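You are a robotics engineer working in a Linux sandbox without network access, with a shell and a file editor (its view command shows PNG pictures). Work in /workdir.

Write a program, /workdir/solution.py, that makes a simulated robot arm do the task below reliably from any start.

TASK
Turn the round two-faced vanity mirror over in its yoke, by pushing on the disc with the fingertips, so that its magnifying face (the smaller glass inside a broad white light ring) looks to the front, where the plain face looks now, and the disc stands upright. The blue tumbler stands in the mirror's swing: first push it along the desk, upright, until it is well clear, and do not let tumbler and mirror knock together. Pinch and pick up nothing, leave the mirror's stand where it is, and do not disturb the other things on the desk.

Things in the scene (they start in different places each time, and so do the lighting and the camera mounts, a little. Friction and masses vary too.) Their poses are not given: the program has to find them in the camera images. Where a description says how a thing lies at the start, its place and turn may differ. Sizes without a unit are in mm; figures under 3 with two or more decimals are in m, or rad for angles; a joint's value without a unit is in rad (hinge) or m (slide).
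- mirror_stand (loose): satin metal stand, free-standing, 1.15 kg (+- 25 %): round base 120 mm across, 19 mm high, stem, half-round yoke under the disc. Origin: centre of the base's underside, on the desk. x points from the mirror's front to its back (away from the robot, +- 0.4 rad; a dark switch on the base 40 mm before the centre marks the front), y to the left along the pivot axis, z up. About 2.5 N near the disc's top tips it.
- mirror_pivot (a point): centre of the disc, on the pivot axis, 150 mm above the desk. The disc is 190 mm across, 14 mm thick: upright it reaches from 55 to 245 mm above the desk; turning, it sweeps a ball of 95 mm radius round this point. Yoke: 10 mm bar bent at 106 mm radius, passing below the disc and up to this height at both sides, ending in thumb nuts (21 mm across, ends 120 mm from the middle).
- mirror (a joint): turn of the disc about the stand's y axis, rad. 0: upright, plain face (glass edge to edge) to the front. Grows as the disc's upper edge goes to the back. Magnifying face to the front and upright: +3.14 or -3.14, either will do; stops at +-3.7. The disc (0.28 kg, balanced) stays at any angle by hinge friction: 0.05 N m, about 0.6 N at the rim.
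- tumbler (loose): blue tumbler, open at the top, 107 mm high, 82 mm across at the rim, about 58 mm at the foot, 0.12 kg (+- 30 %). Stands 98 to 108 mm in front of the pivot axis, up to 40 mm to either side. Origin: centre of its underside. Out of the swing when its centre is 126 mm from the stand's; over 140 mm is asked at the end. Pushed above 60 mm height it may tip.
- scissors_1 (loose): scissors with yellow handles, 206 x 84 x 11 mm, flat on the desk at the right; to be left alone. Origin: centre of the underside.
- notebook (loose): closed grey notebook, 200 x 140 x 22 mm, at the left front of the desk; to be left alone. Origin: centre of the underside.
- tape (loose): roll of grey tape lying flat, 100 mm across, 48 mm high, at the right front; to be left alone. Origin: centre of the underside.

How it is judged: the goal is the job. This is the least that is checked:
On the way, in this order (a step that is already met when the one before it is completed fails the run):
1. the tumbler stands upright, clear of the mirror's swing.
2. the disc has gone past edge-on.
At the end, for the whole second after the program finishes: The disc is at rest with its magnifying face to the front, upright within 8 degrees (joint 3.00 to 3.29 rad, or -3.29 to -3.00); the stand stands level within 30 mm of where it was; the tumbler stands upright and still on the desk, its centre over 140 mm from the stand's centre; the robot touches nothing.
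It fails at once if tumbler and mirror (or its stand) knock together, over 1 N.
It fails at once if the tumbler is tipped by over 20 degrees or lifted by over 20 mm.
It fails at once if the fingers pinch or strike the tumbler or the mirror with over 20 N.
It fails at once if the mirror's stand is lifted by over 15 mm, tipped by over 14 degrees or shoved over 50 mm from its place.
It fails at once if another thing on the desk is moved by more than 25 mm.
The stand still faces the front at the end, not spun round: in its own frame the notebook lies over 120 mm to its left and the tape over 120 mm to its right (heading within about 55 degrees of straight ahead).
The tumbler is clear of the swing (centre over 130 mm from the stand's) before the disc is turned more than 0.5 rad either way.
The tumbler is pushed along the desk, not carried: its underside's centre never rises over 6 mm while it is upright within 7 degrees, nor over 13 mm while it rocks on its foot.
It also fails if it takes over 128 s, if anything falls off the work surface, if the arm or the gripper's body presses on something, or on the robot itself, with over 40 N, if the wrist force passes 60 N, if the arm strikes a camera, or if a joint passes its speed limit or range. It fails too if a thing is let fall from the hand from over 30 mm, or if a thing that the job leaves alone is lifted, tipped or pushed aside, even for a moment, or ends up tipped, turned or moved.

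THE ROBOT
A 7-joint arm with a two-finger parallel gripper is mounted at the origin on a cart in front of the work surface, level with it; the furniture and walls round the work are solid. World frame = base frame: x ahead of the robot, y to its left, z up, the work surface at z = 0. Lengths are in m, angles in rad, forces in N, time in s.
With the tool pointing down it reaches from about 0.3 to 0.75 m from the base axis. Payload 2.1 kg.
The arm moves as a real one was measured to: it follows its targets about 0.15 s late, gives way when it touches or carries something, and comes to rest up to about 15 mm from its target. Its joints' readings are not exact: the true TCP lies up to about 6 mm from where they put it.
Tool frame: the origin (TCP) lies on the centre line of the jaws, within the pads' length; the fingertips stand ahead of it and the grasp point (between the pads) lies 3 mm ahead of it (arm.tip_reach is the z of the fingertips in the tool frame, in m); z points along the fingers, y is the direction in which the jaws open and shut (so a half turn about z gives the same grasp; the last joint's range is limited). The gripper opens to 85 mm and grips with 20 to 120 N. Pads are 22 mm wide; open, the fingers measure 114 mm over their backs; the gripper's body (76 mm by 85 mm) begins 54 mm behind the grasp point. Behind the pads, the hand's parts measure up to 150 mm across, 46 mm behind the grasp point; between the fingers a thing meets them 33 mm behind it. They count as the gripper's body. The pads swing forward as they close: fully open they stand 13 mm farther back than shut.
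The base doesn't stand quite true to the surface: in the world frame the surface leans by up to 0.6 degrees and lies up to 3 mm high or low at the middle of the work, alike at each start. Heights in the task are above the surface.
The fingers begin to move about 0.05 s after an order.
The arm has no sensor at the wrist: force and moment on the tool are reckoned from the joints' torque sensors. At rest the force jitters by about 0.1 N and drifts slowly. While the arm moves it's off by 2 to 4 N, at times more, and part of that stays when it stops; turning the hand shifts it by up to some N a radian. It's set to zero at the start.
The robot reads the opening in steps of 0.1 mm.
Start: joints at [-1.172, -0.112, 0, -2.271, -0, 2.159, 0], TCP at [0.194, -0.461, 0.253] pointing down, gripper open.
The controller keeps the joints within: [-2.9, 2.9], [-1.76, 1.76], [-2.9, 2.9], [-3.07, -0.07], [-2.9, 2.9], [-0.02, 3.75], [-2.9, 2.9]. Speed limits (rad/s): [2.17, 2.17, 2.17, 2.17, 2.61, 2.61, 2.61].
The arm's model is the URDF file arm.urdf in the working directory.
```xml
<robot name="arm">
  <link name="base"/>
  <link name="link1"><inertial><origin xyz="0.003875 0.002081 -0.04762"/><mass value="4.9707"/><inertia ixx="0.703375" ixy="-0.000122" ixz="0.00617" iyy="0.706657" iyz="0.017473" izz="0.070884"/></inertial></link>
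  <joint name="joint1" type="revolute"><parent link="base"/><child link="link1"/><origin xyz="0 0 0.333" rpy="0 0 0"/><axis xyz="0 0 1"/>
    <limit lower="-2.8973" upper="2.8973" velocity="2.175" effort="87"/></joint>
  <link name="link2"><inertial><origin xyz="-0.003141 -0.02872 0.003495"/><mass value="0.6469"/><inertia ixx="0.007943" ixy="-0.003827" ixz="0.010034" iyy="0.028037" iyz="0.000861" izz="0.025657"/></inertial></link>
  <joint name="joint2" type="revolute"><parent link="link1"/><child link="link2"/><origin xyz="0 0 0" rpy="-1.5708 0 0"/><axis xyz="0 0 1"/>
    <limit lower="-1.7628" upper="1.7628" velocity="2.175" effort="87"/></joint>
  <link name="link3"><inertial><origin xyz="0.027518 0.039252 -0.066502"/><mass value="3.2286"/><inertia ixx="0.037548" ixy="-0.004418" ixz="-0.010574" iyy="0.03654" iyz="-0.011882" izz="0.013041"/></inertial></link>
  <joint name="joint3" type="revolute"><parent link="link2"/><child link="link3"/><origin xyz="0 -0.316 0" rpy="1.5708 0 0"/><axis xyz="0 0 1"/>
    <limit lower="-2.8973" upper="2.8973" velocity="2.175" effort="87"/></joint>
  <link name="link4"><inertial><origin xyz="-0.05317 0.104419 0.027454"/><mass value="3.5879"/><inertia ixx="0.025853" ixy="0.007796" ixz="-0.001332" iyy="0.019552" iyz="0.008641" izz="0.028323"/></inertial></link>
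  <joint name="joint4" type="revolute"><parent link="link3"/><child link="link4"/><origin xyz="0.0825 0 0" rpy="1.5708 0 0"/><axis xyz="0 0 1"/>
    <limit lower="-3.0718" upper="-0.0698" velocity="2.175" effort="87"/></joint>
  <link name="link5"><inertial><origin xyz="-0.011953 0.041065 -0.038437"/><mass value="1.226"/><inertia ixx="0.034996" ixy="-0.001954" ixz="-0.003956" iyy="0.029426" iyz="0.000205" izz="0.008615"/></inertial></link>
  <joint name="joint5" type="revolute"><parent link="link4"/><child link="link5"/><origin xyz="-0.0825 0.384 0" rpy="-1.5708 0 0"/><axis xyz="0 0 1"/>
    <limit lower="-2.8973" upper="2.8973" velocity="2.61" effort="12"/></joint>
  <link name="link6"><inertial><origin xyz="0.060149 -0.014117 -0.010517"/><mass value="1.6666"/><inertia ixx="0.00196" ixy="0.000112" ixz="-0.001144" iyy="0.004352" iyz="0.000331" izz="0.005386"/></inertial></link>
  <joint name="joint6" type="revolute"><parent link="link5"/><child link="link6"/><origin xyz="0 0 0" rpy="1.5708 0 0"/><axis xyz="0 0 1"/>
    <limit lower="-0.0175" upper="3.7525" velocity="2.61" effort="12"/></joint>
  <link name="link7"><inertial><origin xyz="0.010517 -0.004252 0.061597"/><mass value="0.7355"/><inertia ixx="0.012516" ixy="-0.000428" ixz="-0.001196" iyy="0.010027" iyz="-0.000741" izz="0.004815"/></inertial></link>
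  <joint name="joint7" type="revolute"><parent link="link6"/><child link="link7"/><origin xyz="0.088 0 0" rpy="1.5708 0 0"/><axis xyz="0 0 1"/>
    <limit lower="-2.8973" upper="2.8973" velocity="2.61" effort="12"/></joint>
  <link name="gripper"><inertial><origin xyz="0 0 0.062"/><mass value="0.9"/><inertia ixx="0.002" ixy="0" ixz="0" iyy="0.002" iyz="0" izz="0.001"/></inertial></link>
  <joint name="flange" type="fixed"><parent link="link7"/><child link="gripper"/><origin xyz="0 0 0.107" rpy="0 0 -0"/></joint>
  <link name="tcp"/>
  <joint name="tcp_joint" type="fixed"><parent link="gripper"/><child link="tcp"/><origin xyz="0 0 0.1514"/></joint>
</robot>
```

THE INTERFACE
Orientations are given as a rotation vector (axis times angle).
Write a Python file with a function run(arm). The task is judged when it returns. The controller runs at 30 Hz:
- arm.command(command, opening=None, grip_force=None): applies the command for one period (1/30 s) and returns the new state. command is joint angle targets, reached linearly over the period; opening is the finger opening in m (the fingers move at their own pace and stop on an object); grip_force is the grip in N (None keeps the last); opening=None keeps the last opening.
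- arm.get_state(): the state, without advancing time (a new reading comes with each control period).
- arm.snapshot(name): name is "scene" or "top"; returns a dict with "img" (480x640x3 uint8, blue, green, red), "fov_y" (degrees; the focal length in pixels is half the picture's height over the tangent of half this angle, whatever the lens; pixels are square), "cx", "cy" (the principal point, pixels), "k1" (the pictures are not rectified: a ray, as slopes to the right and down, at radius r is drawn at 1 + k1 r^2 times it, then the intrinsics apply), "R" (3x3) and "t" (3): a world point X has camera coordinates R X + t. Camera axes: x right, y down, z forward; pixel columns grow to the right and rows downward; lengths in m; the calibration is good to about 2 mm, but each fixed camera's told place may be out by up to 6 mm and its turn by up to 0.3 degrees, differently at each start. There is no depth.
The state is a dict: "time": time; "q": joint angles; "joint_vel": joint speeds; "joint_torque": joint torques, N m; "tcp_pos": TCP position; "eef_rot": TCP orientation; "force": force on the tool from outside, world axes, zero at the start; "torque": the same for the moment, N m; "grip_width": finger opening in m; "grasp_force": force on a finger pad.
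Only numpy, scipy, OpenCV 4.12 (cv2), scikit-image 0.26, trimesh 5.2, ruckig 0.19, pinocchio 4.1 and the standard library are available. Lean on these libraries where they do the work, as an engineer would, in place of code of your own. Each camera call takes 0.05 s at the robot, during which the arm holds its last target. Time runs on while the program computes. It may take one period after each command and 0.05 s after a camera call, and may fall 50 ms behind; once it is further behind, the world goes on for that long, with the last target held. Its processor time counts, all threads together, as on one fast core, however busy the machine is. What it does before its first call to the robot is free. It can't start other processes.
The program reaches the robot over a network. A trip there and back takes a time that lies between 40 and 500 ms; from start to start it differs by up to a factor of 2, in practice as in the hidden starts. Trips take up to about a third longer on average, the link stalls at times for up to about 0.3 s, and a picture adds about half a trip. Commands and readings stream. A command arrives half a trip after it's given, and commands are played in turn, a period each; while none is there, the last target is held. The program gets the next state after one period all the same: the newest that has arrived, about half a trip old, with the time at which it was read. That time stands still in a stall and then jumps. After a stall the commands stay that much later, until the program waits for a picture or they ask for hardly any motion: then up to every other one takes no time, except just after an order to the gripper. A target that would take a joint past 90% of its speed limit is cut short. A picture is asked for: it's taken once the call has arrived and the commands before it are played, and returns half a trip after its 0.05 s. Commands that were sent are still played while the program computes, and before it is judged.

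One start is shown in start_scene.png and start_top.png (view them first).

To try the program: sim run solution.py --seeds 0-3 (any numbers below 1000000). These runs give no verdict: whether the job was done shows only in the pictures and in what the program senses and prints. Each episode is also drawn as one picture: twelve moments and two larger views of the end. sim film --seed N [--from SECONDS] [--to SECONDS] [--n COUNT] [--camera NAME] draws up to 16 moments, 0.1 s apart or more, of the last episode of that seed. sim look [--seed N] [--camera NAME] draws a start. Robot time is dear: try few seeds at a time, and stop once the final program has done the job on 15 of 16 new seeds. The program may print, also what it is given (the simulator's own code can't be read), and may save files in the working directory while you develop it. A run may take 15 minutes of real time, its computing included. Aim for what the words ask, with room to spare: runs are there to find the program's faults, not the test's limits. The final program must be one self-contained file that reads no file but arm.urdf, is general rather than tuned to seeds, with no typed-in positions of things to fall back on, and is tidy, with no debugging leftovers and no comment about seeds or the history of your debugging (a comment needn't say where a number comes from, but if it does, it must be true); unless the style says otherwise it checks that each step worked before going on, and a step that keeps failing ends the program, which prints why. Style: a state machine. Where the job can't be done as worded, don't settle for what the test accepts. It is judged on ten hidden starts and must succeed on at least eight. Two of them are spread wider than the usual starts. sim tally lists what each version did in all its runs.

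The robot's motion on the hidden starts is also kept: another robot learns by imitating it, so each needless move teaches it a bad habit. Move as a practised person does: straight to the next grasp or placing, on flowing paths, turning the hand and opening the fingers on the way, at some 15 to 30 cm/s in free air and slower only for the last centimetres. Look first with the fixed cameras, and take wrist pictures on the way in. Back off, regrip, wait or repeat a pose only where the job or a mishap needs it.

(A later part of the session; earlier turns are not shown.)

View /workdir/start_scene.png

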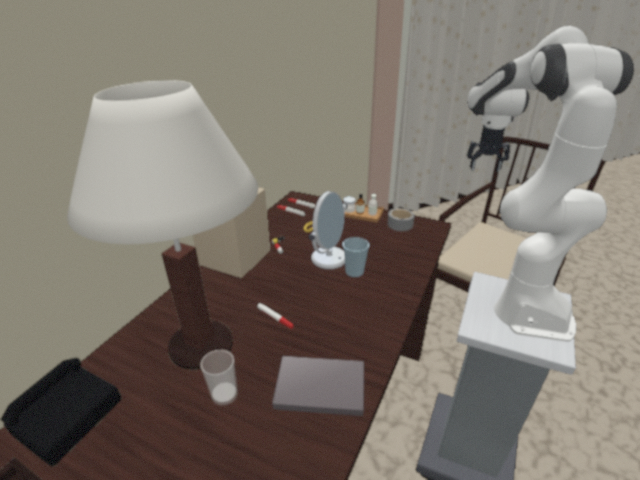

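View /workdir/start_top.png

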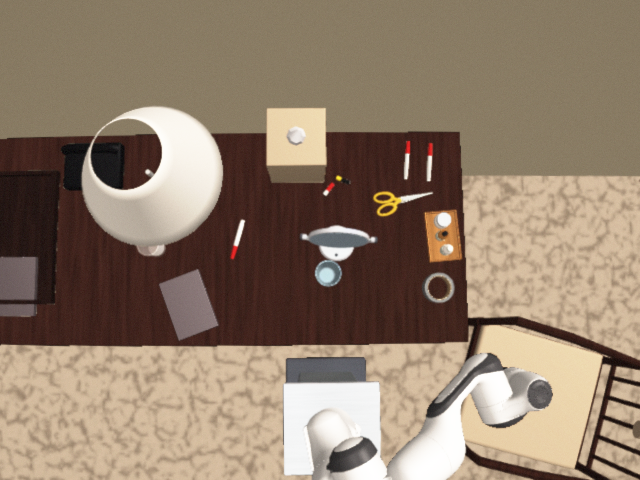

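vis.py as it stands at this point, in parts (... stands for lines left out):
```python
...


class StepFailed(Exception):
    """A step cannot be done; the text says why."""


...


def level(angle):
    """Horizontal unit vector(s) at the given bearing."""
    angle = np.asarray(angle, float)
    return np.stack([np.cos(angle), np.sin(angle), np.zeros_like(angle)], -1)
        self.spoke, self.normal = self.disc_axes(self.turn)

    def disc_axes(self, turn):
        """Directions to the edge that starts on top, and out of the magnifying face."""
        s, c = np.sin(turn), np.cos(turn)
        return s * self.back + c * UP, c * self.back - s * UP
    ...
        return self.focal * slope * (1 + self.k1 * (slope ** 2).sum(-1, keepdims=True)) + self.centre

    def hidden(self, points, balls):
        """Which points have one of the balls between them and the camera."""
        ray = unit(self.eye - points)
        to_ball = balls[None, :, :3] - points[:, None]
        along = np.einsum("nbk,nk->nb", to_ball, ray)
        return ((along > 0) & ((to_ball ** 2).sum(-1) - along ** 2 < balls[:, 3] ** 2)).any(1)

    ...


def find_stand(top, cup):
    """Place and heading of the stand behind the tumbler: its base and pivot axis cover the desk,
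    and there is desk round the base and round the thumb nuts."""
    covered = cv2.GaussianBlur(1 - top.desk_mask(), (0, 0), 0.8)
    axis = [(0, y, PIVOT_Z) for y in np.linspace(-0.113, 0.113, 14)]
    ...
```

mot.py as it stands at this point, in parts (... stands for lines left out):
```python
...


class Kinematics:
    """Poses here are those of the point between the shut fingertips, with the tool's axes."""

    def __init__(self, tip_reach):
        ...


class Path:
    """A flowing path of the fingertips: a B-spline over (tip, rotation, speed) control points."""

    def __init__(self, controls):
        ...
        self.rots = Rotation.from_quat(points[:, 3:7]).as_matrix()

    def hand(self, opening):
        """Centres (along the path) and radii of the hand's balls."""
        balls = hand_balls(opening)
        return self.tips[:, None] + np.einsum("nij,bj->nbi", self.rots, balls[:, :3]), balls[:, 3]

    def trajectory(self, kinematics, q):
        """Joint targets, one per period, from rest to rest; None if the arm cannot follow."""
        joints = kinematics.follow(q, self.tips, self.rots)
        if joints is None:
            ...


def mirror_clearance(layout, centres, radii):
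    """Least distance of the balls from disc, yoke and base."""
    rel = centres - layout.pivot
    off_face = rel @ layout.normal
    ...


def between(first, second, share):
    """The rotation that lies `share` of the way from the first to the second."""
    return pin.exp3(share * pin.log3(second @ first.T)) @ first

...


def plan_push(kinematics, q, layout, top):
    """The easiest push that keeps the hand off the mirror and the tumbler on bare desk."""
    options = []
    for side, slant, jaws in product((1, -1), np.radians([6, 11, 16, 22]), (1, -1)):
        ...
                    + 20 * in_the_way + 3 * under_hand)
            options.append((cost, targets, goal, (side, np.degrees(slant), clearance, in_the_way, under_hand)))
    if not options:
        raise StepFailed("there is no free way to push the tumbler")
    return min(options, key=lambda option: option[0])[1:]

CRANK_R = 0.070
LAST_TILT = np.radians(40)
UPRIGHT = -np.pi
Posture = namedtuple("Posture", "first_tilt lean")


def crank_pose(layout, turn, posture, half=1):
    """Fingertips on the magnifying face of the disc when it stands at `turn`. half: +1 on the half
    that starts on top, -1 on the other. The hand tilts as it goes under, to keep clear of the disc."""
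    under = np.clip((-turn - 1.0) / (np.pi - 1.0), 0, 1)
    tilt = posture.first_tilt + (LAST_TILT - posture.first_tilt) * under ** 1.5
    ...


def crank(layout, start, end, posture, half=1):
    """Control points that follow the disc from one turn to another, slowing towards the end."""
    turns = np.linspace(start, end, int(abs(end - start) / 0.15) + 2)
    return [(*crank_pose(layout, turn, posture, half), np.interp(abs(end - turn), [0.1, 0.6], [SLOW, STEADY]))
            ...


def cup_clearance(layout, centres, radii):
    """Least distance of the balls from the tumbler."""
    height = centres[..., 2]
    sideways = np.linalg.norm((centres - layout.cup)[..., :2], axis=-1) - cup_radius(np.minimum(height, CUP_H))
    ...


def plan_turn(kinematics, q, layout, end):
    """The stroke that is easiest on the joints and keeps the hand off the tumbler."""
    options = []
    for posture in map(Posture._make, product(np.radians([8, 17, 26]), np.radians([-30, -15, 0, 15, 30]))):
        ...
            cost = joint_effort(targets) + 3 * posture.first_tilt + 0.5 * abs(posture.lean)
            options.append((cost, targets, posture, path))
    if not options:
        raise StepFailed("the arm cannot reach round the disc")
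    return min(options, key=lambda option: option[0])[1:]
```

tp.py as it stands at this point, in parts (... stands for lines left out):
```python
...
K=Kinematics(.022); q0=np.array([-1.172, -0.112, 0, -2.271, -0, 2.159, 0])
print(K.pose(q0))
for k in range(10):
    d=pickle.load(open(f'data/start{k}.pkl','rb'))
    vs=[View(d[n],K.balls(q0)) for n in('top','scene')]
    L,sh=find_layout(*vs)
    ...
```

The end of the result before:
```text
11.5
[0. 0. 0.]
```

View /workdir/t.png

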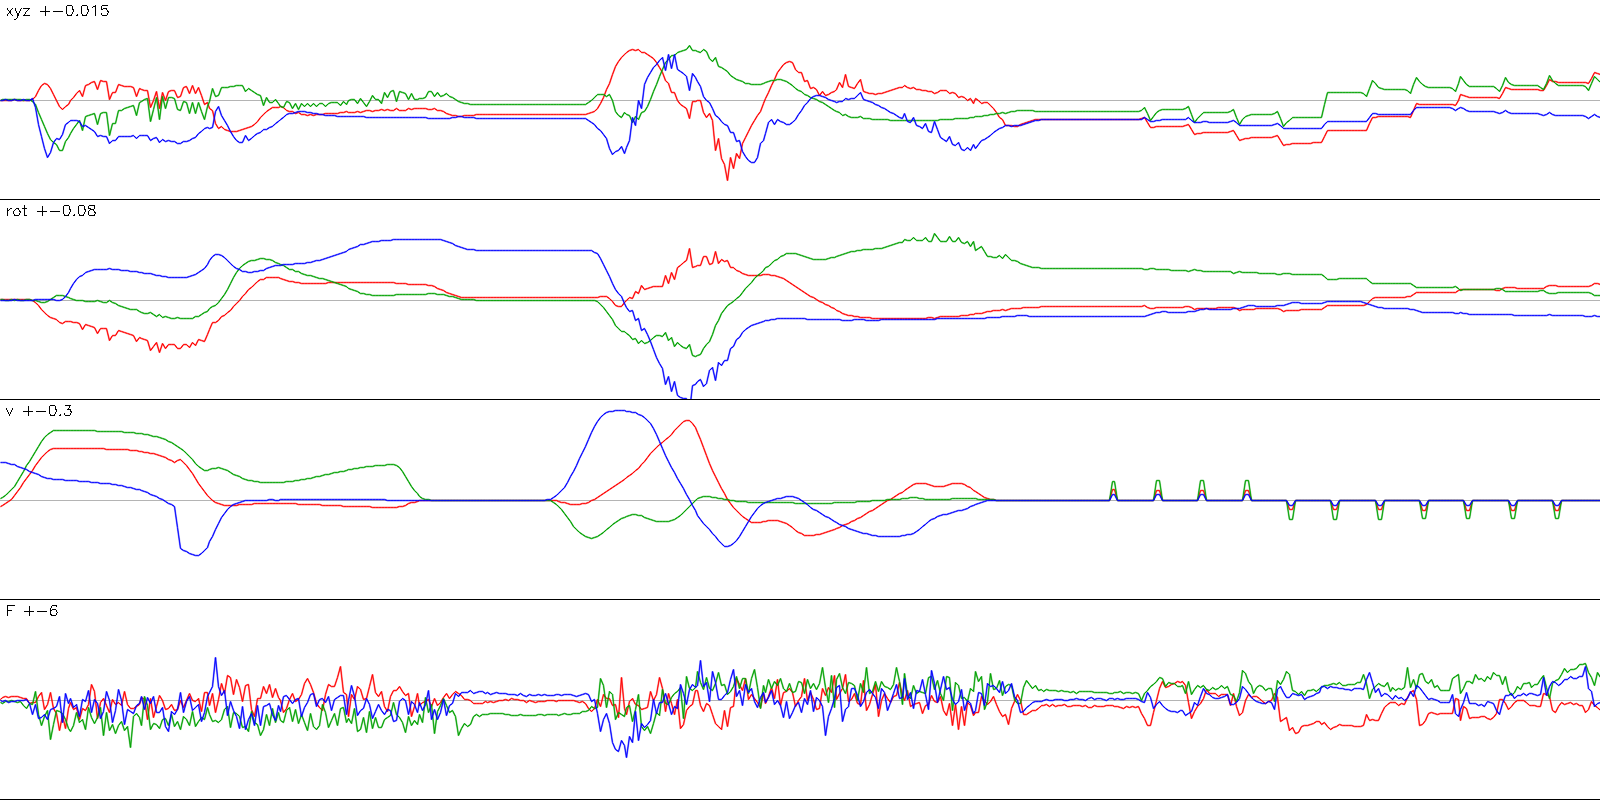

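```bash
cd /workdir; cat > solution.py <<'E'
"""Turn a two-faced vanity mirror over, after pushing a tumbler out of its swing.

A model of mirror and tumbler is fitted to the edges in both fixed cameras. Two fingertips
push the tumbler aside. The shut fingers then reach behind the disc's top edge and draw it
forward, down and under in one stroke, like a crank. The stroke stops a little short, the
disc's angle is measured, and the rest is pushed from that measurement.
"""
from collections import Counter, namedtuple
from enum import Enum, auto
from itertools import product

import cv2
import numpy as np
import pinocchio as pin
from scipy.interpolate import BSpline
from scipy.ndimage import gaussian_filter1d, map_coordinates
from scipy.spatial.transform import Rotation

# The things (m, rad).
PIVOT_Z, DISC_R, DISC_HALF = 0.150, 0.095, 0.007
PLAIN_GLASS_R, SMALL_GLASS_R = 0.091, 0.066
BASE_R, BASE_H = 0.060, 0.019
NUT_R, NUT_Y = 0.0105, 0.110
CUP_H, CUP_RIM_R, CUP_FOOT_R = 0.107, 0.041, 0.029
UPRIGHT = -np.pi            # the disc's turn at the goal

# Motion.
PERIOD = 1 / 30
FAST, STEADY, SLOW = 0.28, 0.12, 0.05     # m/s: free air, pushing, making contact
ACCELERATION = 0.6          # m/s^2
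JOINT_SPEED = 1.3           # rad/s
SETTLE_PERIODS = 5          # the arm follows its targets this late
FORCE_LIMIT = 18.0          # N
PAD_HALF = 0.011
SHUT = 0.002

# Pushing the tumbler.
PUSH_OPENING = 0.046        # the tumbler seats itself between the two fingertips
PUSH_HEIGHT = 0.033
PUSH_TILT = np.radians(46)  # keeps the hand's body behind the tumbler's rim
PUSH_SEAT = 0.029           # from the fingertips to the centre of the seated tumbler
PUSH_BIAS = 0.006           # aim off, so that seating moves the tumbler away from the mirror
GOAL_GAP, GOAL_SIDE = 0.185, 0.135        # from the stand's centre, and from its middle plane
CLEAR_GAP = 0.155

# Turning the disc.
CRANK_R = 0.070
LAST_TILT = np.radians(40)  # keeps the hand's body off the upright disc
STOP_SHORT = 0.25
TURN_TOLERANCE = np.radians(4)

MIN_AGREEMENT = 0.3         # of an outline with the edges in the pictures
MAX_VISITS = 4              # to any one state

UP = np.array([0.0, 0.0, 1.0])


class StepFailed(Exception):
    """A step cannot be done; the text says why."""


# ---------------------------------------------------------------- geometry

def unit(v):
    return v / np.linalg.norm(v, axis=-1, keepdims=True)


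def level(bearing):
    """Horizontal unit vector(s) at the given bearing."""
    bearing = np.asarray(bearing, float)
    return np.stack([np.cos(bearing), np.sin(bearing), np.zeros_like(bearing)], -1)


def grid(xs, ys):
    """Points (x, y, 0) for all pairs of x and y."""
    return np.stack(np.meshgrid(xs, ys, [0.0], indexing="ij"), -1).reshape(-1, 3)


def cup_radius(z):
    return CUP_FOOT_R + (CUP_RIM_R - CUP_FOOT_R) * z / CUP_H


RING = level(np.linspace(0, 2 * np.pi, 48, endpoint=False))


class Layout:
    """Where mirror and tumbler are: stand x, y and heading, the disc's turn, tumbler x and y."""

    def __init__(self, params):
        self.params = np.array(params, float)
        x, y, heading, self.turn, cup_x, cup_y = self.params
        self.stand = np.array([x, y, 0.0])
        self.cup = np.array([cup_x, cup_y, 0.0])
        self.gap = np.linalg.norm(self.cup - self.stand)
        self.pivot = self.stand + PIVOT_Z * UP
        self.back, self.left = level(heading), level(heading + np.pi / 2)
        self.spoke, self.normal = self.disc_axes(self.turn)

    def disc_axes(self, turn):
        """Directions to the edge that starts on top, and out of the magnifying face."""
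        s, c = np.sin(turn), np.cos(turn)
        return s * self.back + c * UP, c * self.back - s * UP

    def with_turn(self, turn):
        return Layout([*self.params[:3], turn, *self.cup[:2]])

    def with_cup(self, cup):
        return Layout([*self.params[:4], *cup[:2]])

    def mirror_clearance(self, centres, radii):
        """Least distance of the balls from disc, yoke and base."""
        rel = centres - self.pivot
        sideways, height = rel @ self.left, rel[..., 2]
        disc = np.hypot(np.maximum(np.abs(rel @ self.normal) - DISC_HALF, 0),
                        np.maximum(np.hypot(rel @ self.spoke, sideways) - DISC_R, 0))
        off_bend = np.hypot(sideways, np.minimum(height, 0)) - NUT_Y
        yoke = np.linalg.norm([rel @ self.back, off_bend, np.maximum(height, 0)], axis=0) - NUT_R
        base = np.hypot(np.maximum(np.linalg.norm(rel[..., :2], axis=-1) - BASE_R, 0),
                        np.maximum(centres[..., 2] - BASE_H, 0))
        return (np.minimum.reduce([disc, yoke, base]) - radii).min()

    def cup_clearance(self, centres, radii):
        """Least distance of the balls from the tumbler."""
        height = centres[..., 2]
        sideways = np.linalg.norm((centres - self.cup)[..., :2], axis=-1) - cup_radius(np.minimum(height, CUP_H))
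        return (np.hypot(np.maximum(sideways, 0), np.maximum(height - CUP_H, 0)) - radii).min()


# ---------------------------------------------------------------- seeing

class View:
    """A picture with its camera model. `arm_balls` (x, y, z, radius) cover the arm in it, and
    `shift` (pixels) takes up the error of the camera's told mount."""

    def __init__(self, shot, arm_balls, shift=(0.0, 0.0)):
        self.arm_balls, self.shift = arm_balls, np.array(shift)
        self.img = shot["img"].astype(np.float32)
        self.grey = cv2.GaussianBlur(self.img.mean(2), (0, 0), 0.5)
        blue, green, red = cv2.split(cv2.GaussianBlur(self.img, (0, 0), 0.8))
        wood = (red > 1.15 * green) & (red < 2.4 * green) & (blue < 85) & (green < 90)
        self.desk = wood.astype(np.float32)
        self.R, self.t, self.k1 = np.asarray(shot["R"]), np.asarray(shot["t"]), shot["k1"]
        self.centre = np.array([shot["cx"], shot["cy"]])
        self.focal = self.img.shape[0] / 2 / np.tan(np.radians(shot["fov_y"]) / 2)
        self.eye = -self.R.T @ self.t

    def project(self, points):
        cam = points @ self.R.T + self.t
        slope = cam[..., :2] / cam[..., 2:]
        bend = 1 + self.k1 * (slope ** 2).sum(-1, keepdims=True)
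        return self.focal * bend * slope + self.centre + self.shift

    def hidden(self, points, balls):
        """Which points have one of the balls between them and the camera."""
        to_ball = balls[None, :, :3] - points[:, None]
        along = np.einsum("nbk,nk->nb", to_ball, unit(self.eye - points))
        return ((along > 0) & ((to_ball ** 2).sum(-1) - along ** 2 < balls[:, 3] ** 2)).any(1)

    def overlaps(self, points, centre, normal, radius):
        """Which points are drawn within the outline of a flat disc."""
        ray = self.eye - points
        along = (centre - points) @ normal / (ray @ normal + 1e-12)
        return np.linalg.norm(points + along[:, None] * ray - centre, axis=1) < radius

    def edge_strength(self, pixels, across):
        """How fast the picture darkens in the direction `across`; nears 1 for a strong edge."""
        drop = sample(self.grey, pixels - 0.7 * across) - sample(self.grey, pixels + 0.7 * across)
        return drop / (np.abs(drop) + 25)


def sample(image, pixels):
    return map_coordinates(image, [pixels[..., 1], pixels[..., 0]], order=1, mode="nearest")


DISC, GLASS, NUTS, BASE, CUP = range(5)
Edges = namedtuple("Edges", "part points tangents darker facing")
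Outline = namedtuple("Outline", "part pixels across shown")


def model_edges(layout, eye):
    """Points on the edges that mirror and tumbler show to a camera at `eye`: for each its part,
    the edge's direction, the way to its darker side, and whether it faces the camera."""
    to_eye = unit(eye - layout.pivot)
    openness = layout.normal @ to_eye
    face = np.copysign(1, openness) * layout.normal
    radial = RING[:, :2] @ [layout.spoke, layout.left]
    round_disc = RING[:, :2] @ [layout.left, -layout.spoke]
    rim_shows, off_axis = radial @ to_eye > 0, np.abs(RING[:, 0]) > 0.25
    outer_face = np.outer(np.where(rim_shows, -1, 1), face)
    glass_r = SMALL_GLASS_R if openness > 0 else PLAIN_GLASS_R
    nut_out = np.tile(np.outer([-1, 1], unit(np.cross(layout.left, to_eye))), (6, 1))
    nut_y = np.repeat(np.outer([-1, 1], NUT_Y + np.array([-0.003, 0, 0.003])), 2)
    base_z = 0.006 - 0.005 * RING @ to_eye
    round_flat = np.cross(UP, RING)

    cup_eye = unit(eye - layout.cup)
    from_side, near_side = cup_eye[2] < 0.9, RING @ cup_eye
    wall_z = np.repeat(np.linspace(0.015, 0.095, 8), 2)
    wall_out = np.tile(np.outer([-1, 1], unit(np.cross(UP, cup_eye))), (8, 1))

    parts = [
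        (DISC, layout.pivot + (DISC_R - 0.001) * radial + (DISC_HALF - 0.001) * outer_face,
         round_disc, radial + 0.05 * outer_face, off_axis),
        (GLASS, layout.pivot + glass_r * radial + DISC_HALF * face,
         round_disc, -radial, off_axis & (rim_shows | (openness > 0)) & (abs(openness) > 0.1)),
        (NUTS, layout.pivot + np.outer(nut_y, layout.left) + NUT_R * nut_out,
         np.tile(layout.left, (12, 1)), nut_out, True),
        (BASE, layout.stand + BASE_R * RING + np.outer(base_z, UP), round_flat, RING, True),
        (CUP, layout.cup + CUP_H * UP + CUP_RIM_R * RING, round_flat, RING, (near_side < 0) | ~from_side),
        (CUP, layout.cup + CUP_FOOT_R * RING, round_flat, RING, (near_side > 0.2) & from_side),
        (CUP, layout.cup + np.outer(wall_z, UP) + cup_radius(wall_z)[:, None] * wall_out,
         CUP_H * UP + (CUP_RIM_R - CUP_FOOT_R) * wall_out, wall_out, from_side),
    ]
    rows = [(np.full(len(points), part), points, tangents, darker, np.full(len(points), facing))
            for part, points, tangents, darker, facing in parts]
    return Edges(*map(np.concatenate, zip(*rows)))


def outline(layout, view):
    """The model's edges in a view: pixels, the way to the darker side, and which can be seen."""
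    part, points, tangents, darker, shown = model_edges(layout, view.eye)
    pixels = view.project(points)
    across = unit(view.project(points + 1e-3 * tangents) - pixels) @ np.array([[0, 1], [-1, 0]])
    across *= np.sign(((view.project(points + 1e-3 * darker) - pixels) * across).sum(1))[:, None]

    cup_z = np.linspace(0.02, CUP_H - 0.015, 4)
    cup_balls = np.column_stack([layout.cup + np.outer(cup_z, UP), cup_radius(cup_z) + 0.005])
    shown &= ~view.hidden(points, view.arm_balls)
    shown &= (part == CUP) | ~view.hidden(points, cup_balls)
    for face in (-DISC_HALF, DISC_HALF):
        on_disc = view.overlaps(points, layout.pivot + face * layout.normal, layout.normal, DISC_R + 0.003)
        shown &= ~(np.isin(part, (BASE, CUP)) & on_disc)
    on_base = view.overlaps(points, layout.stand + BASE_H / 2 * UP, UP, BASE_R + 0.004)
    shown &= np.isin(part, (GLASS, BASE)) | ~on_base
    return Outline(part, pixels, across, shown)


def agreement(layout, views, parts):
    """Mean edge strength along the parts' outline; low also if little of it can be seen."""
    strengths = []
    for view in views:
        line = outline(layout, view)
        used = line.shown & np.isin(line.part, parts)
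        strengths.extend(view.edge_strength(line.pixels[used], line.across[used]))
    return np.sum(strengths) / max(len(strengths), 20)


def fit(layout, views, shift_sigma=0.01, reaches=(3, 2, 2, 1.5, 1.5)):
    """Pull the outline onto the edges within `reaches` pixels (Gauss-Newton, Cauchy weights).
    Returns the layout and, for each view, a further shift of about `shift_sigma` pixels."""
    prior = np.concatenate([layout.params, np.ravel([-view.shift * (shift_sigma > 1) for view in views])])
    stiffness = np.array([0.02, 0.02, 0.2, 0.3, 0.03, 0.03] + [shift_sigma] * 2 * len(views)) ** -2.0
    x = np.concatenate([layout.params, np.zeros(2 * len(views))])
    for reach in reaches:
        layout = Layout(x[:6])
        nudged = [Layout(x[:6] + 1e-6 * axis) for axis in np.eye(6)]
        hessian, gradient = np.diag(stiffness), stiffness * (prior - x)
        for i, view in enumerate(views):
            own = slice(6 + 2 * i, 8 + 2 * i)
            _, pixels, across, shown = outline(layout, view)
            jac = np.zeros((len(pixels), len(x)))
            jac[:, own] = across
            for k, other in enumerate(nudged):
                moved = view.project(model_edges(other, view.eye).points) - pixels
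                jac[:, k] = (moved * across).sum(1) / 1e-6
            shown &= np.abs(jac).max(1) < 2e3       # drop points that hop to the disc's other face
            jac, pixels, across = jac[shown], pixels[shown, None] + x[own], across[shown, None]
            steps = np.arange(-reach, reach + 0.01, 0.25)
            strength = view.edge_strength(pixels + steps[:, None] * across, across)
            peak = strength.max(1, initial=0)
            crest = np.maximum(strength - 0.8 * peak[:, None], 0) + 1e-9
            miss = crest @ steps / crest.sum(1)
            weight = (peak > 0.15) * peak / (1 + (3 * miss / reach) ** 2)
            hessian += jac.T @ (weight[:, None] * jac)
            gradient += jac.T @ (weight * miss)
        x += np.linalg.solve(hessian, gradient)
    return Layout(x[:6]), x[6:].reshape(-1, 2)


def find_cup(top):
    """The place within the arm's reach that looks most like the blue tumbler from above."""
    centres = grid(np.arange(0.2, 0.8, 0.006), np.arange(-0.5, 0.5, 0.006))
    blue = np.clip((top.img[..., 0] - top.img[..., 2]) / 12, -1, 1)

    def on_ring(image, radius, z):
        return sample(image, top.project(centres[:, None] + radius * RING[::4] + z * UP)).mean(1)

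    score = (on_ring(blue, 0.012, 0) + on_ring(blue, 0.034, CUP_H) - on_ring(blue, 0.048, CUP_H)
             + (on_ring(top.grey, 0.014, 0) - on_ring(top.grey, 0.033, CUP_H)) / 100)
    return centres[np.argmax(score)]


def find_stand(top, cup):
    """Place and heading of the stand behind the tumbler: its base and pivot axis cover the desk,
    and there is desk round the base and round the thumb nuts."""
    covered = cv2.GaussianBlur(1 - top.desk, (0, 0), 0.8)
    axis = [(0, y, PIVOT_Z) for y in np.linspace(-0.113, 0.113, 14)]
    nuts = [(x, s * NUT_Y, PIVOT_Z) for s in (-1, 1) for x in (-0.005, 0.005)]
    round_nuts = [(x, s * y, PIVOT_Z) for s in (-1, 1) for x, y in ((-0.019, NUT_Y), (0.019, NUT_Y), (0, 0.128))]
    groups = [(axis, 1), (nuts, 1), (round_nuts, -1), (0.052 * RING[::4], 1), (0.069 * RING[::4], -0.5)]
    offsets = grid(np.arange(0.088, 0.126, 0.004), np.arange(-0.068, 0.069, 0.004))
    found = []
    for heading in np.arctan2(cup[1], cup[0]) + np.arange(-1.2, 1.2, 0.04):
        axes = np.array([level(heading), level(heading + np.pi / 2), UP])
        stands = cup + offsets @ axes
        score = sum(weight * sample(covered, top.project(stands[:, None] + np.array(points) @ axes)).mean(1)
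                    for points, weight in groups)
        found.append((score.max(), *stands[np.argmax(score), :2], heading))
    return max(found)[1:]


def find_layout(top, scene):
    """Find mirror and tumbler as they start, and set the shifts at which the two views agree."""
    cup = find_cup(top)
    stand = find_stand(top, cup)
    trials = grid(np.arange(-10, 11), np.arange(-10, 11))[:, :2]
    found = []
    for turn in np.arange(-0.45, 0.46, 0.15):
        top.shift, scene.shift = np.zeros((2, 2))
        layout, _ = fit(Layout([*stand, turn, *cup[:2]]), [top], reaches=(3, 2, 2))
        _, pixels, across, shown = outline(layout, scene)
        scene.shift = trials[np.argmax(scene.edge_strength(pixels[shown] + trials[:, None], across[shown]).sum(1))]
        layout, further = fit(layout, [top, scene], shift_sigma=2.0)
        top.shift, scene.shift = shifts = further + [top.shift, scene.shift]
        found.append((agreement(layout, [top, scene], (DISC, GLASS, NUTS, BASE)), layout, shifts))
    _, layout, (top.shift, scene.shift) = max(found, key=lambda item: item[0])
    return layout


def measure_cup(layout, views):
    """Refit the tumbler: near where `layout` expects it, or wherever the top view shows it."""
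    offsets = grid(*[np.arange(-0.024, 0.025, 0.003)] * 2)
    middle = layout.cup + CUP_H / 2 * UP
    score = 0
    for view in views:
        line = outline(layout, view)
        used = line.shown & (line.part == CUP)
        moved = view.project(middle + offsets) - view.project(middle)
        score += view.edge_strength(line.pixels[used] + moved[:, None], line.across[used]).sum(1)
    near = fit(layout.with_cup(layout.cup + offsets[np.argmax(score)]), views)[0]
    if agreement(near, views, CUP) > MIN_AGREEMENT:
        return near
    return fit(layout.with_cup(find_cup(views[0])), views)[0]


def measure_turn(layout, views):
    """Refit the disc. Its whole range is searched; the glass tells the two faces apart, and
    where both are seen edge-on the turn that `layout` expects decides."""
    turns = np.arange(-3.7, 0.6, 0.04)
    score = np.array([agreement(layout.with_turn(turn), views, (DISC, GLASS)) for turn in turns])
    score += 0.03 * np.cos(turns - layout.turn)
    return fit(layout.with_turn(turns[np.argmax(score)]), views)[0]


def clutter(top, layout, points):
    """Share of the points at which the top view shows some other thing, or no desk."""
    known = [[*(layout.cup + 0.06 * UP), 0.056], [*layout.stand, 0.075],
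             *([*(layout.pivot + y * layout.left), 0.05] for y in np.linspace(-0.1, 0.1, 7))]
    points = points[~top.hidden(points, np.vstack([known, top.arm_balls]))]
    return (sample(top.desk, top.project(points)) < 0.5).sum() / max(len(points), 1)


# ---------------------------------------------------------------- the arm

def hand_balls(opening):
    """Balls (x, y, z, radius) that cover the hand, in the tool's axes about the shut fingertips."""
    gap, knuckle = opening / 2, 0.064 + 0.13 * opening
    side = [(0, gap + 0.005, -0.012, 0.011), (0, gap + 0.010, -0.030, 0.013)]
    for x in (-0.007, 0.007):
        side += [(x, gap + 0.020, -0.048, 0.013), (x, knuckle - 0.013, -0.068, 0.013),
                 (x, knuckle - 0.015, -0.090, 0.013)]
    side = np.array(side + [(x, 0.022, z, 0.02) for x in (-0.018, 0.018) for z in (-0.093, -0.12, -0.15)])
    return np.vstack([side, side * [1, -1, 1, 1], [(0, 0, -0.19, 0.05), (0, 0, -0.24, 0.055)]])


def hand_rotation(pointing, jaws):
    """The tool's axes from the way the fingers point and the way, square to it, that they open."""
    y, z = unit(jaws), unit(pointing)
    return np.column_stack([np.cross(y, z), y, z])


def between(first, second, share):
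    """The rotation that lies `share` of the way from the first to the second."""
    return pin.exp3(share * pin.log3(second @ first.T)) @ first


class Kinematics:
    """Poses here are those of the point between the shut fingertips, with the tool's axes."""

    def __init__(self, tip_reach):
        self.model = pin.buildModelFromUrdf("arm.urdf")
        tcp = self.model.frames[self.model.getFrameId("tcp")]
        tip = tcp.placement * pin.SE3(np.eye(3), tip_reach * UP)
        self.tip = self.model.addFrame(pin.Frame("tip", tcp.parentJoint, tip, pin.FrameType.OP_FRAME))
        self.data = self.model.createData()
        low, high = self.model.lowerPositionLimit, self.model.upperPositionLimit
        self.middle, self.half_range = (high + low) / 2, (high - low) / 2

    def pose(self, q):
        pin.framesForwardKinematics(self.model, self.data, q)
        frame = self.data.oMf[self.tip]
        return frame.translation.copy(), frame.rotation.copy()

    def balls(self, q, opening):
        """Balls (x, y, z, radius) that cover the arm and the hand, with a margin."""
        tip, rot = self.pose(q)
        joints = [self.data.oMi[j].translation for j in (2, 3, 4, 5, 7)] + [tip - 0.17 * rot[:, 2]]
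        links = np.concatenate([np.linspace(a, b, 6) for a, b in zip(joints, joints[1:])])
        hand = hand_balls(opening)
        return np.vstack([np.column_stack([links, np.linspace(0.09, 0.06, len(links))]),
                          np.column_stack([tip + hand[:, :3] @ rot.T, hand[:, 3] + 0.012])])

    def follow(self, q, tips, rots):
        """Joint angles along a dense path, or None if it is out of reach. The spare freedom
        keeps the elbow up, the forearm untwisted and the joints off their limits."""
        joints = [q]
        for last, tip, rot in zip(tips, tips[1:], rots[1:]):
            wish = -3 * ((q - self.middle) / self.half_range) ** 9
            wish[[2, 4]] -= q[[2, 4]]
            wish *= 4 * np.linalg.norm(tip - last)
            for attempt in range(8):
                at, turned = self.pose(q)
                error = np.concatenate([tip - at, pin.log3(rot @ turned.T)])
                if attempt and np.abs(error).max() < 1e-4:
                    break
                jac = pin.computeFrameJacobian(self.model, self.data, q, self.tip, pin.LOCAL_WORLD_ALIGNED)
                q = q + wish + jac.T @ np.linalg.solve(jac @ jac.T + 1e-5 * np.eye(6), error - jac @ wish)
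                wish = np.zeros(7)
            else:
                return None
            if np.any(np.abs(q - self.middle) > self.half_range - 0.06) or q[3] > -0.6:
                return None
            joints.append(q)
        return np.array(joints)


class Path:
    """A flowing path of the fingertips: a B-spline over (tip, rotation, speed) control points."""

    def __init__(self, controls):
        tips, rots, speeds = zip(*controls)
        quats = Rotation.from_matrix(rots).as_quat()
        for i in range(1, len(quats)):
            quats[i] *= np.copysign(1, quats[i] @ quats[i - 1])
        degree = min(3, len(controls) - 1)
        spans = len(controls) - degree
        knots = np.clip(np.arange(-degree, spans + degree + 1), 0, spans)
        spline = BSpline(knots, np.column_stack([tips, quats, speeds]), degree)
        fine = np.linspace(0, spans, 100 * spans)
        steps = np.diff(spline(fine)[:, :7], axis=0) * ([1] * 3 + [0.2] * 4)
        length = np.append(0, np.cumsum(np.linalg.norm(steps, axis=1)))
        even = np.linspace(0, length[-1], max(int(length[-1] / 0.004), 10))
        points = spline(np.interp(even, length, fine))
        self.step, self.length = even[1], length[-1]
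        self.tips, self.speeds = points[:, :3], points[:, 7]
        self.rots = Rotation.from_quat(points[:, 3:7]).as_matrix()

    def hand(self, opening):
        """Centres (along the path) and radii of the hand's balls."""
        balls = hand_balls(opening)
        return self.tips[:, None] + np.einsum("nij,bj->nbi", self.rots, balls[:, :3]), balls[:, 3]

    def targets(self, kinematics, q):
        """Joint targets, one per period, from rest to rest; None if the arm cannot follow."""
        joints = kinematics.follow(q, self.tips, self.rots)
        if joints is None:
            return None
        heading = np.gradient(self.tips, self.step, axis=0)
        bend = np.linalg.norm(np.gradient(heading, self.step, axis=0), axis=1)
        turning = np.abs(np.gradient(joints, self.step, axis=0)).max(1)
        speed = np.minimum.reduce([self.speeds / np.maximum(np.linalg.norm(heading, axis=1), 0.7),
                                   np.sqrt(ACCELERATION / (bend + 1e-6)), JOINT_SPEED / (turning + 1e-6)])
        speed[[0, -1]] = 0
        along = self.step * np.arange(len(speed))
        speed = np.sqrt((speed ** 2 + 2 * ACCELERATION * np.abs(along[:, None] - along)).min(1))
        times = np.append(0, np.cumsum(2 * self.step / (speed[1:] + speed[:-1])))
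        ticks = np.arange(-2 * PERIOD, times[-1] + 3 * PERIOD, PERIOD)
        targets = np.column_stack([np.interp(ticks, times, column) for column in joints.T])
        return np.vstack([gaussian_filter1d(targets, 1.5, axis=0, mode="nearest"), joints[-1]])


def joint_effort(targets):
    """How far the joints travel, with a surcharge for folding the elbow tight."""
    return np.linalg.norm(np.diff(targets, axis=0), axis=1).sum() + 5 * max(-2.8 - targets[:, 3].min(), 0)


# ---------------------------------------------------------------- pushing the tumbler

def push_path(layout, tip, rot, side, slant, lean, jaws):
    """Come in beside the tumbler and push it towards `side`, on a line that slants away from the
    mirror, the hand leaning away from it too. Returns the path and where the tumbler will stand."""
    along = np.cos(slant) * side * layout.left - np.sin(slant) * layout.back
    inward = side * np.cross(along, UP)
    offset = layout.cup - PUSH_BIAS * inward - layout.stand
    ahead = offset @ along
    length = max(np.sqrt(max(ahead ** 2 + GOAL_GAP ** 2 - offset @ offset, 0)) - ahead,
                 (GOAL_SIDE - side * offset @ layout.left) / np.cos(slant), 0.02)
    pointing = np.cos(lean) * (np.sin(PUSH_TILT) * along - np.cos(PUSH_TILT) * UP) + np.sin(lean) * inward
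    pushing = hand_rotation(pointing, jaws * np.cross(pointing, along))
    touch = layout.stand + offset - PUSH_SEAT * along + PUSH_HEIGHT * UP
    above = touch - 0.08 * along - 0.015 * inward + 0.08 * UP

    controls = [(tip, rot, FAST)]
    if tip[2] < CUP_H:
        controls.append((tip - 0.09 * rot[:, 2] + 0.07 * UP, rot, FAST))
    if (controls[-1][0] - above) @ along > 0.05:        # the hand has to cross over the tumbler
        over = layout.cup - 0.03 * inward + 0.03 * along + (CUP_H + 0.09) * UP
        controls.append((over, between(rot, pushing, 0.55), FAST))
        above = above + 0.06 * UP - 0.01 * along
    elif tip[2] > CUP_H:
        controls.append((0.4 * tip + 0.6 * above + 0.02 * UP, between(rot, pushing, 0.7), FAST))
    controls += [(above, pushing, FAST), (touch - 0.06 * along + 0.01 * UP, pushing, 0.16)]
    marks = [(-0.035, 0.08), (-0.015, SLOW), (0.005, SLOW), ((length + 0.005) / 2, STEADY), (length, STEADY)]
    controls += [(touch + distance * along, pushing, speed) for distance, speed in marks]
    return Path(controls), layout.stand + offset + length * along


def plan_push(kinematics, q, layout, top):
    """The easiest push that keeps the hand off the mirror and the tumbler on bare desk."""
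    for lean in np.radians([16, 28]):
        options = []
        for side, slant, jaws in product((1, -1), np.radians([6, 11, 16, 22, 30]), (1, -1)):
            path, goal = push_path(layout, *kinematics.pose(q), side, slant, lean, jaws)
            if unit(layout.cup - layout.stand) @ unit(path.tips[-1] - path.tips[-2]) < 0.12:
                continue        # the tumbler would skim the stand's base
            centres, radii = path.hand(PUSH_OPENING)
            clearance = layout.mirror_clearance(centres, radii)
            track = np.linspace(layout.cup, goal, 12)[:, None, None] + np.multiply.outer(
                [0.015, 0.03, 0.045, 0.06], RING[::2])
            in_the_way = clutter(top, layout, track.reshape(-1, 3))
            targets = path.targets(kinematics, q) if clearance > 0.01 and in_the_way < 0.05 else None
            if targets is not None:
                under_hand = clutter(top, layout, centres[centres[..., 2] - radii < 0.1][::5] * [1, 1, 0])
                cost = (path.length + 0.1 * joint_effort(targets) + 30 * max(0.027 - clearance, 0)
                        + 20 * in_the_way + 3 * under_hand)
                options.append((cost, targets, goal))
        if options:
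            return min(options, key=lambda option: option[0])[1:]
    raise StepFailed("there is no free way to push the tumbler")


# ---------------------------------------------------------------- turning the disc

Posture = namedtuple("Posture", "first_tilt lean")      # of the hand: forward and sideways


def crank_pose(layout, turn, posture, half=1):
    """Fingertips on the magnifying face of the disc when it stands at `turn`. half: +1 on the half
    that starts on top, -1 on the other. The hand tilts as it goes under, to keep off the disc."""
    under = np.clip((-turn - 1.0) / (np.pi - 1.0), 0, 1)
    tilt = posture.first_tilt + (LAST_TILT - posture.first_tilt) * under ** 1.5
    lean = posture.lean * tilt / LAST_TILT
    pointing = np.sin(tilt) * layout.back + np.cos(tilt) * (np.sin(lean) * layout.left - np.cos(lean) * UP)
    rot = hand_rotation(pointing, np.cross(pointing, layout.back))
    spoke, normal = layout.disc_axes(turn)
    standoff = DISC_HALF + PAD_HALF * np.hypot(rot[:, 0] @ normal, 0.1)
    return layout.pivot + half * CRANK_R * spoke + standoff * normal, rot


def crank(layout, start, end, posture, half=1):
    """Control points that follow the disc from one turn to another, slowing towards the end."""
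    turns = np.linspace(start, end, int(abs(end - start) / 0.15) + 2)
    return [(*crank_pose(layout, turn, posture, half), np.interp(abs(end - turn), [0.1, 0.6], [SLOW, STEADY]))
            for turn in turns]


def turn_path(layout, tip, rot, posture, end):
    """Reach over the disc and crank it to `end`: from behind its top edge if it is about upright,
    else from above the face that is to be pushed."""
    _, hooking = crank_pose(layout, min(layout.turn, 0), posture)
    edge = layout.pivot + DISC_R * layout.spoke + DISC_HALF * layout.back
    over = edge * [1, 1, 0] - 0.03 * layout.back + (max(edge[2], PIVOT_Z) + 0.05) * UP
    controls = [(tip, rot, FAST)]
    away = tip - 0.075 * rot[:, 2] if tip[2] < CUP_H else tip
    if tip[2] < CUP_H:
        controls.append((away, rot, FAST))
    rising = (0.75 * away + 0.25 * over) * [1, 1, 0] + max(over[2] - 0.04, away[2]) * UP
    controls += [(rising, between(rot, hooking, 0.6), FAST), (over, hooking, FAST)]
    if layout.turn > -0.5:
        depth = 0.026
        slope = np.tan(max(posture.first_tilt, -layout.turn))
        hook = edge + (PAD_HALF + 0.022 + depth * slope) * layout.back - depth * UP
        controls += [(hook - 0.062 * hooking[:, 2] + 0.018 * layout.back, hooking, 0.2),
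                     (hook - 0.012 * hooking[:, 2] + 0.006 * layout.back, hooking, STEADY),
                     (hook - 0.008 * layout.back, hooking, 0.07),
                     (hook - 0.028 * layout.back, hooking, SLOW)]
        start = min(layout.turn - 0.25, -0.15)
    else:
        start = layout.turn + 0.4
        near, turned = crank_pose(layout, start, posture)
        controls.append((near - 0.06 * turned[:, 2], turned, STEADY))
    return Path(controls + crank(layout, start, end, posture))


def plan_turn(kinematics, q, layout, end):
    """The stroke that is easiest on the joints and keeps the hand off the tumbler."""
    options = []
    for posture in map(Posture._make, product(np.radians([8, 17, 26]), np.radians([-30, -15, 0, 15, 30]))):
        path = turn_path(layout, *kinematics.pose(q), posture, end)
        centres, radii = path.hand(SHUT)
        clear = layout.cup_clearance(centres[len(centres) // 2:], radii) > 0.015
        targets = path.targets(kinematics, q) if clear else None
        if targets is not None:
            cost = (joint_effort(targets) + 3 * posture.first_tilt + 0.5 * abs(posture.lean)
                    + 10 * max(targets[-1, 5] - 3.5, 0))       # leave the wrist room for the last push
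            options.append((cost, targets, posture))
    if not options:
        raise StepFailed("the arm cannot reach round the disc")
    return min(options, key=lambda option: option[0])[1:]


# ---------------------------------------------------------------- the job

class State(Enum):
    LOOK = auto()
    PUSH_TUMBLER = auto()
    CHECK_TUMBLER = auto()
    LIFT_HAND = auto()
    TURN_DISC = auto()
    CHECK_TURN = auto()
    SET_UPRIGHT = auto()
    WITHDRAW = auto()
    CHECK_RESULT = auto()
    NUDGE_DISC = auto()
    DONE = auto()


class Job:
    """The state machine. Each state has a method of its name that returns the next state."""

    def __init__(self, arm):
        self.arm = arm
        self.kinematics = Kinematics(arm.tip_reach)
        self.target = np.array(arm.get_state()["q"])
        self.views = []             # the latest top and scene view
        self.layout = None
        self.stand_start = None
        self.posture = None
        self.pushed = None          # the half of the disc last pushed, and the turn it was pushed to
        self.lag = 0.0              # how far the disc stays behind the turn it is pushed to
        self.trouble = ""

    def run(self):
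        state, visits = State.LOOK, Counter()
        try:
            while state is not State.DONE:
                visits[state] += 1
                if visits[state] > MAX_VISITS:
                    raise StepFailed(f"tried {MAX_VISITS} times, but {self.trouble}")
                state = getattr(self, state.name.lower())()
        except StepFailed as reason:
            print(f"Stopped at {state.name}: {reason}.")
        else:
            print(f"Done: the disc is {np.degrees(self.layout.turn - UPRIGHT):+.1f} degrees from upright, "
                  f"the tumbler {1000 * self.layout.gap:.0f} mm from the stand.")

    def retry(self, state, trouble):
        self.trouble = trouble
        print(f"Going to {state.name}: {trouble}.")
        return state

    def play(self, targets, opening=None, opening_from=0):
        """Stream joint targets, let the arm catch up, and back off if it runs into something."""
        targets = np.vstack([targets, [targets[-1]] * SETTLE_PERIODS])
        for i, self.target in enumerate(targets):
            state = self.arm.command(self.target, opening if i == opening_from else None, 20.0)
            if np.linalg.norm(state["force"]) > FORCE_LIMIT:
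                for back in targets[max(i - 30, 0):i][::-1]:
                    self.arm.command(back)
                raise StepFailed("the hand ran into something")

    def move(self, controls):
        """Move from the present target along the control points."""
        start = (*self.kinematics.pose(self.target), controls[0][2])
        targets = Path([start, *controls]).targets(self.kinematics, self.target)
        if targets is None:
            raise StepFailed("the move is out of the arm's reach")
        self.play(targets)

    def photograph(self):
        shots = [self.arm.snapshot(name) for name in ("top", "scene")]
        state = self.arm.get_state()
        balls = self.kinematics.balls(np.array(state["q"]), state["grip_width"])
        shifts = [view.shift for view in self.views] or np.zeros((2, 2))
        self.views = [View(shot, balls, shift) for shot, shift in zip(shots, shifts)]

    def sees(self, layout, *parts):
        return agreement(layout, self.views, parts) > MIN_AGREEMENT

    def observe_disc(self):
        """Measure the disc's turn and make sure that the stand has stayed; False if not seen."""
        self.photograph()
        seen = measure_turn(self.layout, self.views)
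        if not self.sees(seen, DISC, GLASS):
            return False
        if np.linalg.norm(seen.stand - self.stand_start) > 0.025:
            raise StepFailed("the mirror's stand has been shoved")
        self.layout = seen
        return True

    def learn_lag(self):
        half, turn = self.pushed
        self.lag = half * (self.layout.turn - turn)

    def crank_upright(self, start, half):
        """Control points from the turn `start` to where the disc will be upright."""
        end = UPRIGHT - half * self.lag
        self.pushed = (half, end)
        self.layout = self.layout.with_turn(UPRIGHT)
        return crank(self.layout, start, end, self.posture, half)

    def look(self):
        self.views = []
        self.photograph()
        self.layout = find_layout(*self.views)
        if not (self.sees(self.layout, DISC, GLASS, NUTS, BASE) and self.sees(self.layout, CUP)):
            return self.retry(State.LOOK, "mirror and tumbler are not found in the pictures")
        self.stand_start = self.layout.stand
        return State.PUSH_TUMBLER

    def push_tumbler(self):
        targets, goal = plan_push(self.kinematics, self.target, self.layout, self.views[0])
        self.play(targets, PUSH_OPENING, opening_from=10)
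        self.layout = self.layout.with_cup(goal)
        return State.CHECK_TUMBLER

    def check_tumbler(self):
        self.photograph()
        seen = measure_cup(self.layout, self.views)
        if not self.sees(seen, CUP):
            hand_is_low = self.kinematics.pose(self.target)[0][2] < CUP_H
            return self.retry(State.LIFT_HAND if hand_is_low else State.CHECK_TUMBLER,
                              "the tumbler is not seen standing upright")
        self.layout = seen
        if seen.gap < CLEAR_GAP:
            return self.retry(State.PUSH_TUMBLER, "the tumbler is still too near the mirror")
        return State.TURN_DISC

    def lift_hand(self):
        tip, rot = self.kinematics.pose(self.target)
        _, hooking = crank_pose(self.layout, 0, Posture(np.radians(8), 0))
        high = self.layout.pivot - 0.08 * self.layout.back + 0.1 * UP
        self.move([(tip - 0.09 * rot[:, 2], rot, FAST), (high, between(rot, hooking, 0.7), FAST)])
        return State.CHECK_TUMBLER

    def turn_disc(self):
        end = UPRIGHT + STOP_SHORT
        targets, self.posture = plan_turn(self.kinematics, self.target, self.layout, end)
        self.play(targets, SHUT, opening_from=20)
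        self.pushed = (1, end)
        self.layout = self.layout.with_turn(end)
        return State.CHECK_TURN

    def check_turn(self):
        if not self.observe_disc():
            return self.retry(State.WITHDRAW, "the disc is not seen")
        if abs(self.layout.turn - self.pushed[1]) > 0.35:
            return self.retry(State.WITHDRAW, "the disc has not followed the fingers")
        return State.SET_UPRIGHT if self.layout.turn > UPRIGHT + 0.02 else State.WITHDRAW

    def set_upright(self):
        self.learn_lag()
        self.move(self.crank_upright(self.pushed[1], 1)[1:])
        return State.WITHDRAW

    def withdraw(self):
        tip, rot = self.kinematics.pose(self.target)
        _, steeper = crank_pose(self.layout, -2.4, self.posture)
        self.move([(tip - 0.03 * self.layout.back + 0.01 * UP, rot, FAST),
                   (tip - 0.06 * self.layout.back + 0.05 * UP, steeper, FAST)])
        return State.CHECK_RESULT

    def check_result(self):
        if not self.observe_disc():
            return self.retry(State.CHECK_RESULT, "the disc is not seen")
        off = self.layout.turn - UPRIGHT
        if off > 0.45:
            return self.retry(State.TURN_DISC, "the disc is not turned over")
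        if abs(off) > TURN_TOLERANCE:
            return self.retry(State.NUDGE_DISC, f"the disc is {np.degrees(off):+.1f} degrees from upright")
        if self.layout.gap < CLEAR_GAP - 0.01:
            raise StepFailed("the tumbler has come near the mirror again")
        return State.DONE

    def nudge_disc(self):
        """Push the lower half if the disc is short of upright, the upper half if it is past."""
        self.learn_lag()
        self.lag = np.clip(self.lag, -0.25, 0.25)
        half = 1 if self.layout.turn > UPRIGHT else -1
        start = self.layout.turn + half * (0.25 - self.lag)
        near, rot = crank_pose(self.layout, start, self.posture, half)
        self.move([(near - 0.03 * self.layout.back, rot, FAST), *self.crank_upright(start, half)])
        return State.WITHDRAW


def run(arm):
    Job(arm).run()
E
cat > wrap.py <<'E'

import pickle, os
_photo = Job.photograph
_LOG = []
def _ph(self):
    shots = []
    arm = self.arm
    class P:
        def __getattr__(s, n): return getattr(arm, n)
        def snapshot(s, n):
            r = arm.snapshot(n); shots.append(r); return r
    self.arm = P(); _photo(self); self.arm = arm
    _LOG.append(dict(shots=shots, state=arm.get_state(), target=self.target, expect=None if self.layout is None else self.layout.params))
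Job.photograph = _ph
def _wrap(name):
    f = getattr(Job, name)
    def g(self):
        r = f(self)
        L = self.layout
        if name in ('look','check_tumbler','check_turn','check_result'):
            _LOG[-1].update(name=name, layout=L.params, shifts=[v.shift for v in self.views])
            e=_LOG[-1]['expect']
            print('%5.1f'%self.arm.get_state()['time'], name, L.params.round(3), '' if e is None else 'd %s'%((L.params-e)*[1e3,1e3,57.3,57.3,1e3,1e3]).round(1), 'agr %.2f %.2f'%(agreement(L,self.views,(DISC,GLASS)),agreement(L,self.views,CUP)),
              'err',(1e3*(self.kinematics.pose(self.arm.get_state()['q'])[0]-self.kinematics.pose(self.target)[0])).round(1))
        return r
    setattr(Job, name, g)
for _s in State:
    if _s is not State.DONE: _wrap(_s.name.lower())
def run(arm):
    np.set_printoptions(suppress=True, linewidth=200)
    try: Job(arm).run()
    finally:
        p=_LOG[0]['layout']; pickle.dump(_LOG, open('/workdir/data/run_%03d_%+04d.pkl'%(round(p[0]*100),round(p[1]*100)),'wb'))
E
cat > tq.py <<'E'
from solution import *
import solution,time,pickle
np.set_printoptions(precision=3,suppress=True,linewidth=220)
K=Kinematics(.022); q0=np.array([-1.172, -0.112, 0, -2.271, -0, 2.159, 0])
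for k in range(10):
    d=pickle.load(open(f'data/start{k}.pkl','rb')); t=time.process_time()
    vs=[View(d[n],K.balls(q0,.085)) for n in('top','scene')]
    L=find_layout(*vs); t1=time.process_time()
    T,goal=plan_push(K,q0,L,vs[0]); t2=time.process_time()
    T2,po=plan_turn(K,T[-1],L.with_cup(goal),-2.9)
    print(k,L.params,vs[0].shift,vs[1].shift,goal,np.degrees(po),np.array([t1-t,t2-t1,time.process_time()-t2]),measure_turn(L.with_turn(UPRIGHT),vs).turn)
E
OMP_NUM_THREADS=1 python tq.py
```

```text
0 [ 0.616 -0.009 -0.235  0.082  0.526  0.047] [-0.477 -1.685] [1.639 0.922] [0.534 0.157 0.   ] [ 8. 15.] [0.706 0.12  0.199] 0.08179680306016865
1 [0.562 0.228 0.932 0.061 0.503 0.14 ] [-0.752  1.218] [-0.945  0.004] [0.371 0.196 0.   ] [ 8. 30.] [0.653 0.324 0.207] -3.058328129477899
2 [ 0.556  0.069  0.064 -0.042  0.454  0.08 ] [ 0.19  -1.621] [0.597 2.695] [0.427 0.202 0.   ] [26. 30.] [0.799 0.238 0.239] -3.154259853358554
3 [ 0.659 -0.116 -0.143  0.176  0.551 -0.105] [0.22  0.599] [-1.203  0.029] [0.538 0.038 0.   ] [8. 0.] [0.743 0.218 0.241] 0.17530050783634607
4 [ 0.632 -0.089 -0.486  0.242  0.536 -0.049] [-0.93   0.586] [-0.297 -1.204] [0.561 0.101 0.   ] [ 8. 15.] [1.003 0.256 0.297] 0.24221539648181534
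5 [ 0.681 -0.044 -0.209 -0.212  0.572 -0.03 ] [0.264 0.677] [-0.856 -1.41 ] [0.556 0.121 0.   ] [ 8. 15.] [0.638 0.201 0.225] -0.21063966808738313
6 [ 0.585 -0.123  0.027  0.138  0.485 -0.114] [0.2   0.866] [-1.819 -0.039] [0.462 0.015 0.   ] [17. 30.] [0.658 0.157 0.184] 0.1380735465451421
7 [ 0.596 -0.049 -0.784  0.206  0.544  0.048] [ 0.038 -1.016] [0.759 0.86 ] [0.607 0.136 0.   ] [  8. -15.] [0.729 0.124 0.217] 0.20592269503406985
8 [ 0.525  0.025 -0.245 -0.152  0.426  0.042] [-0.35   0.407] [-0.665 -1.368] [0.414 0.192 0.   ] [  8. -30.] [0.645 0.187 0.243] -0.15288593506559306
9 [ 0.695 -0.148 -0.021 -0.225  0.593 -0.113] [ 0.344 -1.235] [0.489 1.158] [ 0.578 -0.005  0.   ] [8. 0.] [0.956 0.187 0.275] -0.22472296379665593
```

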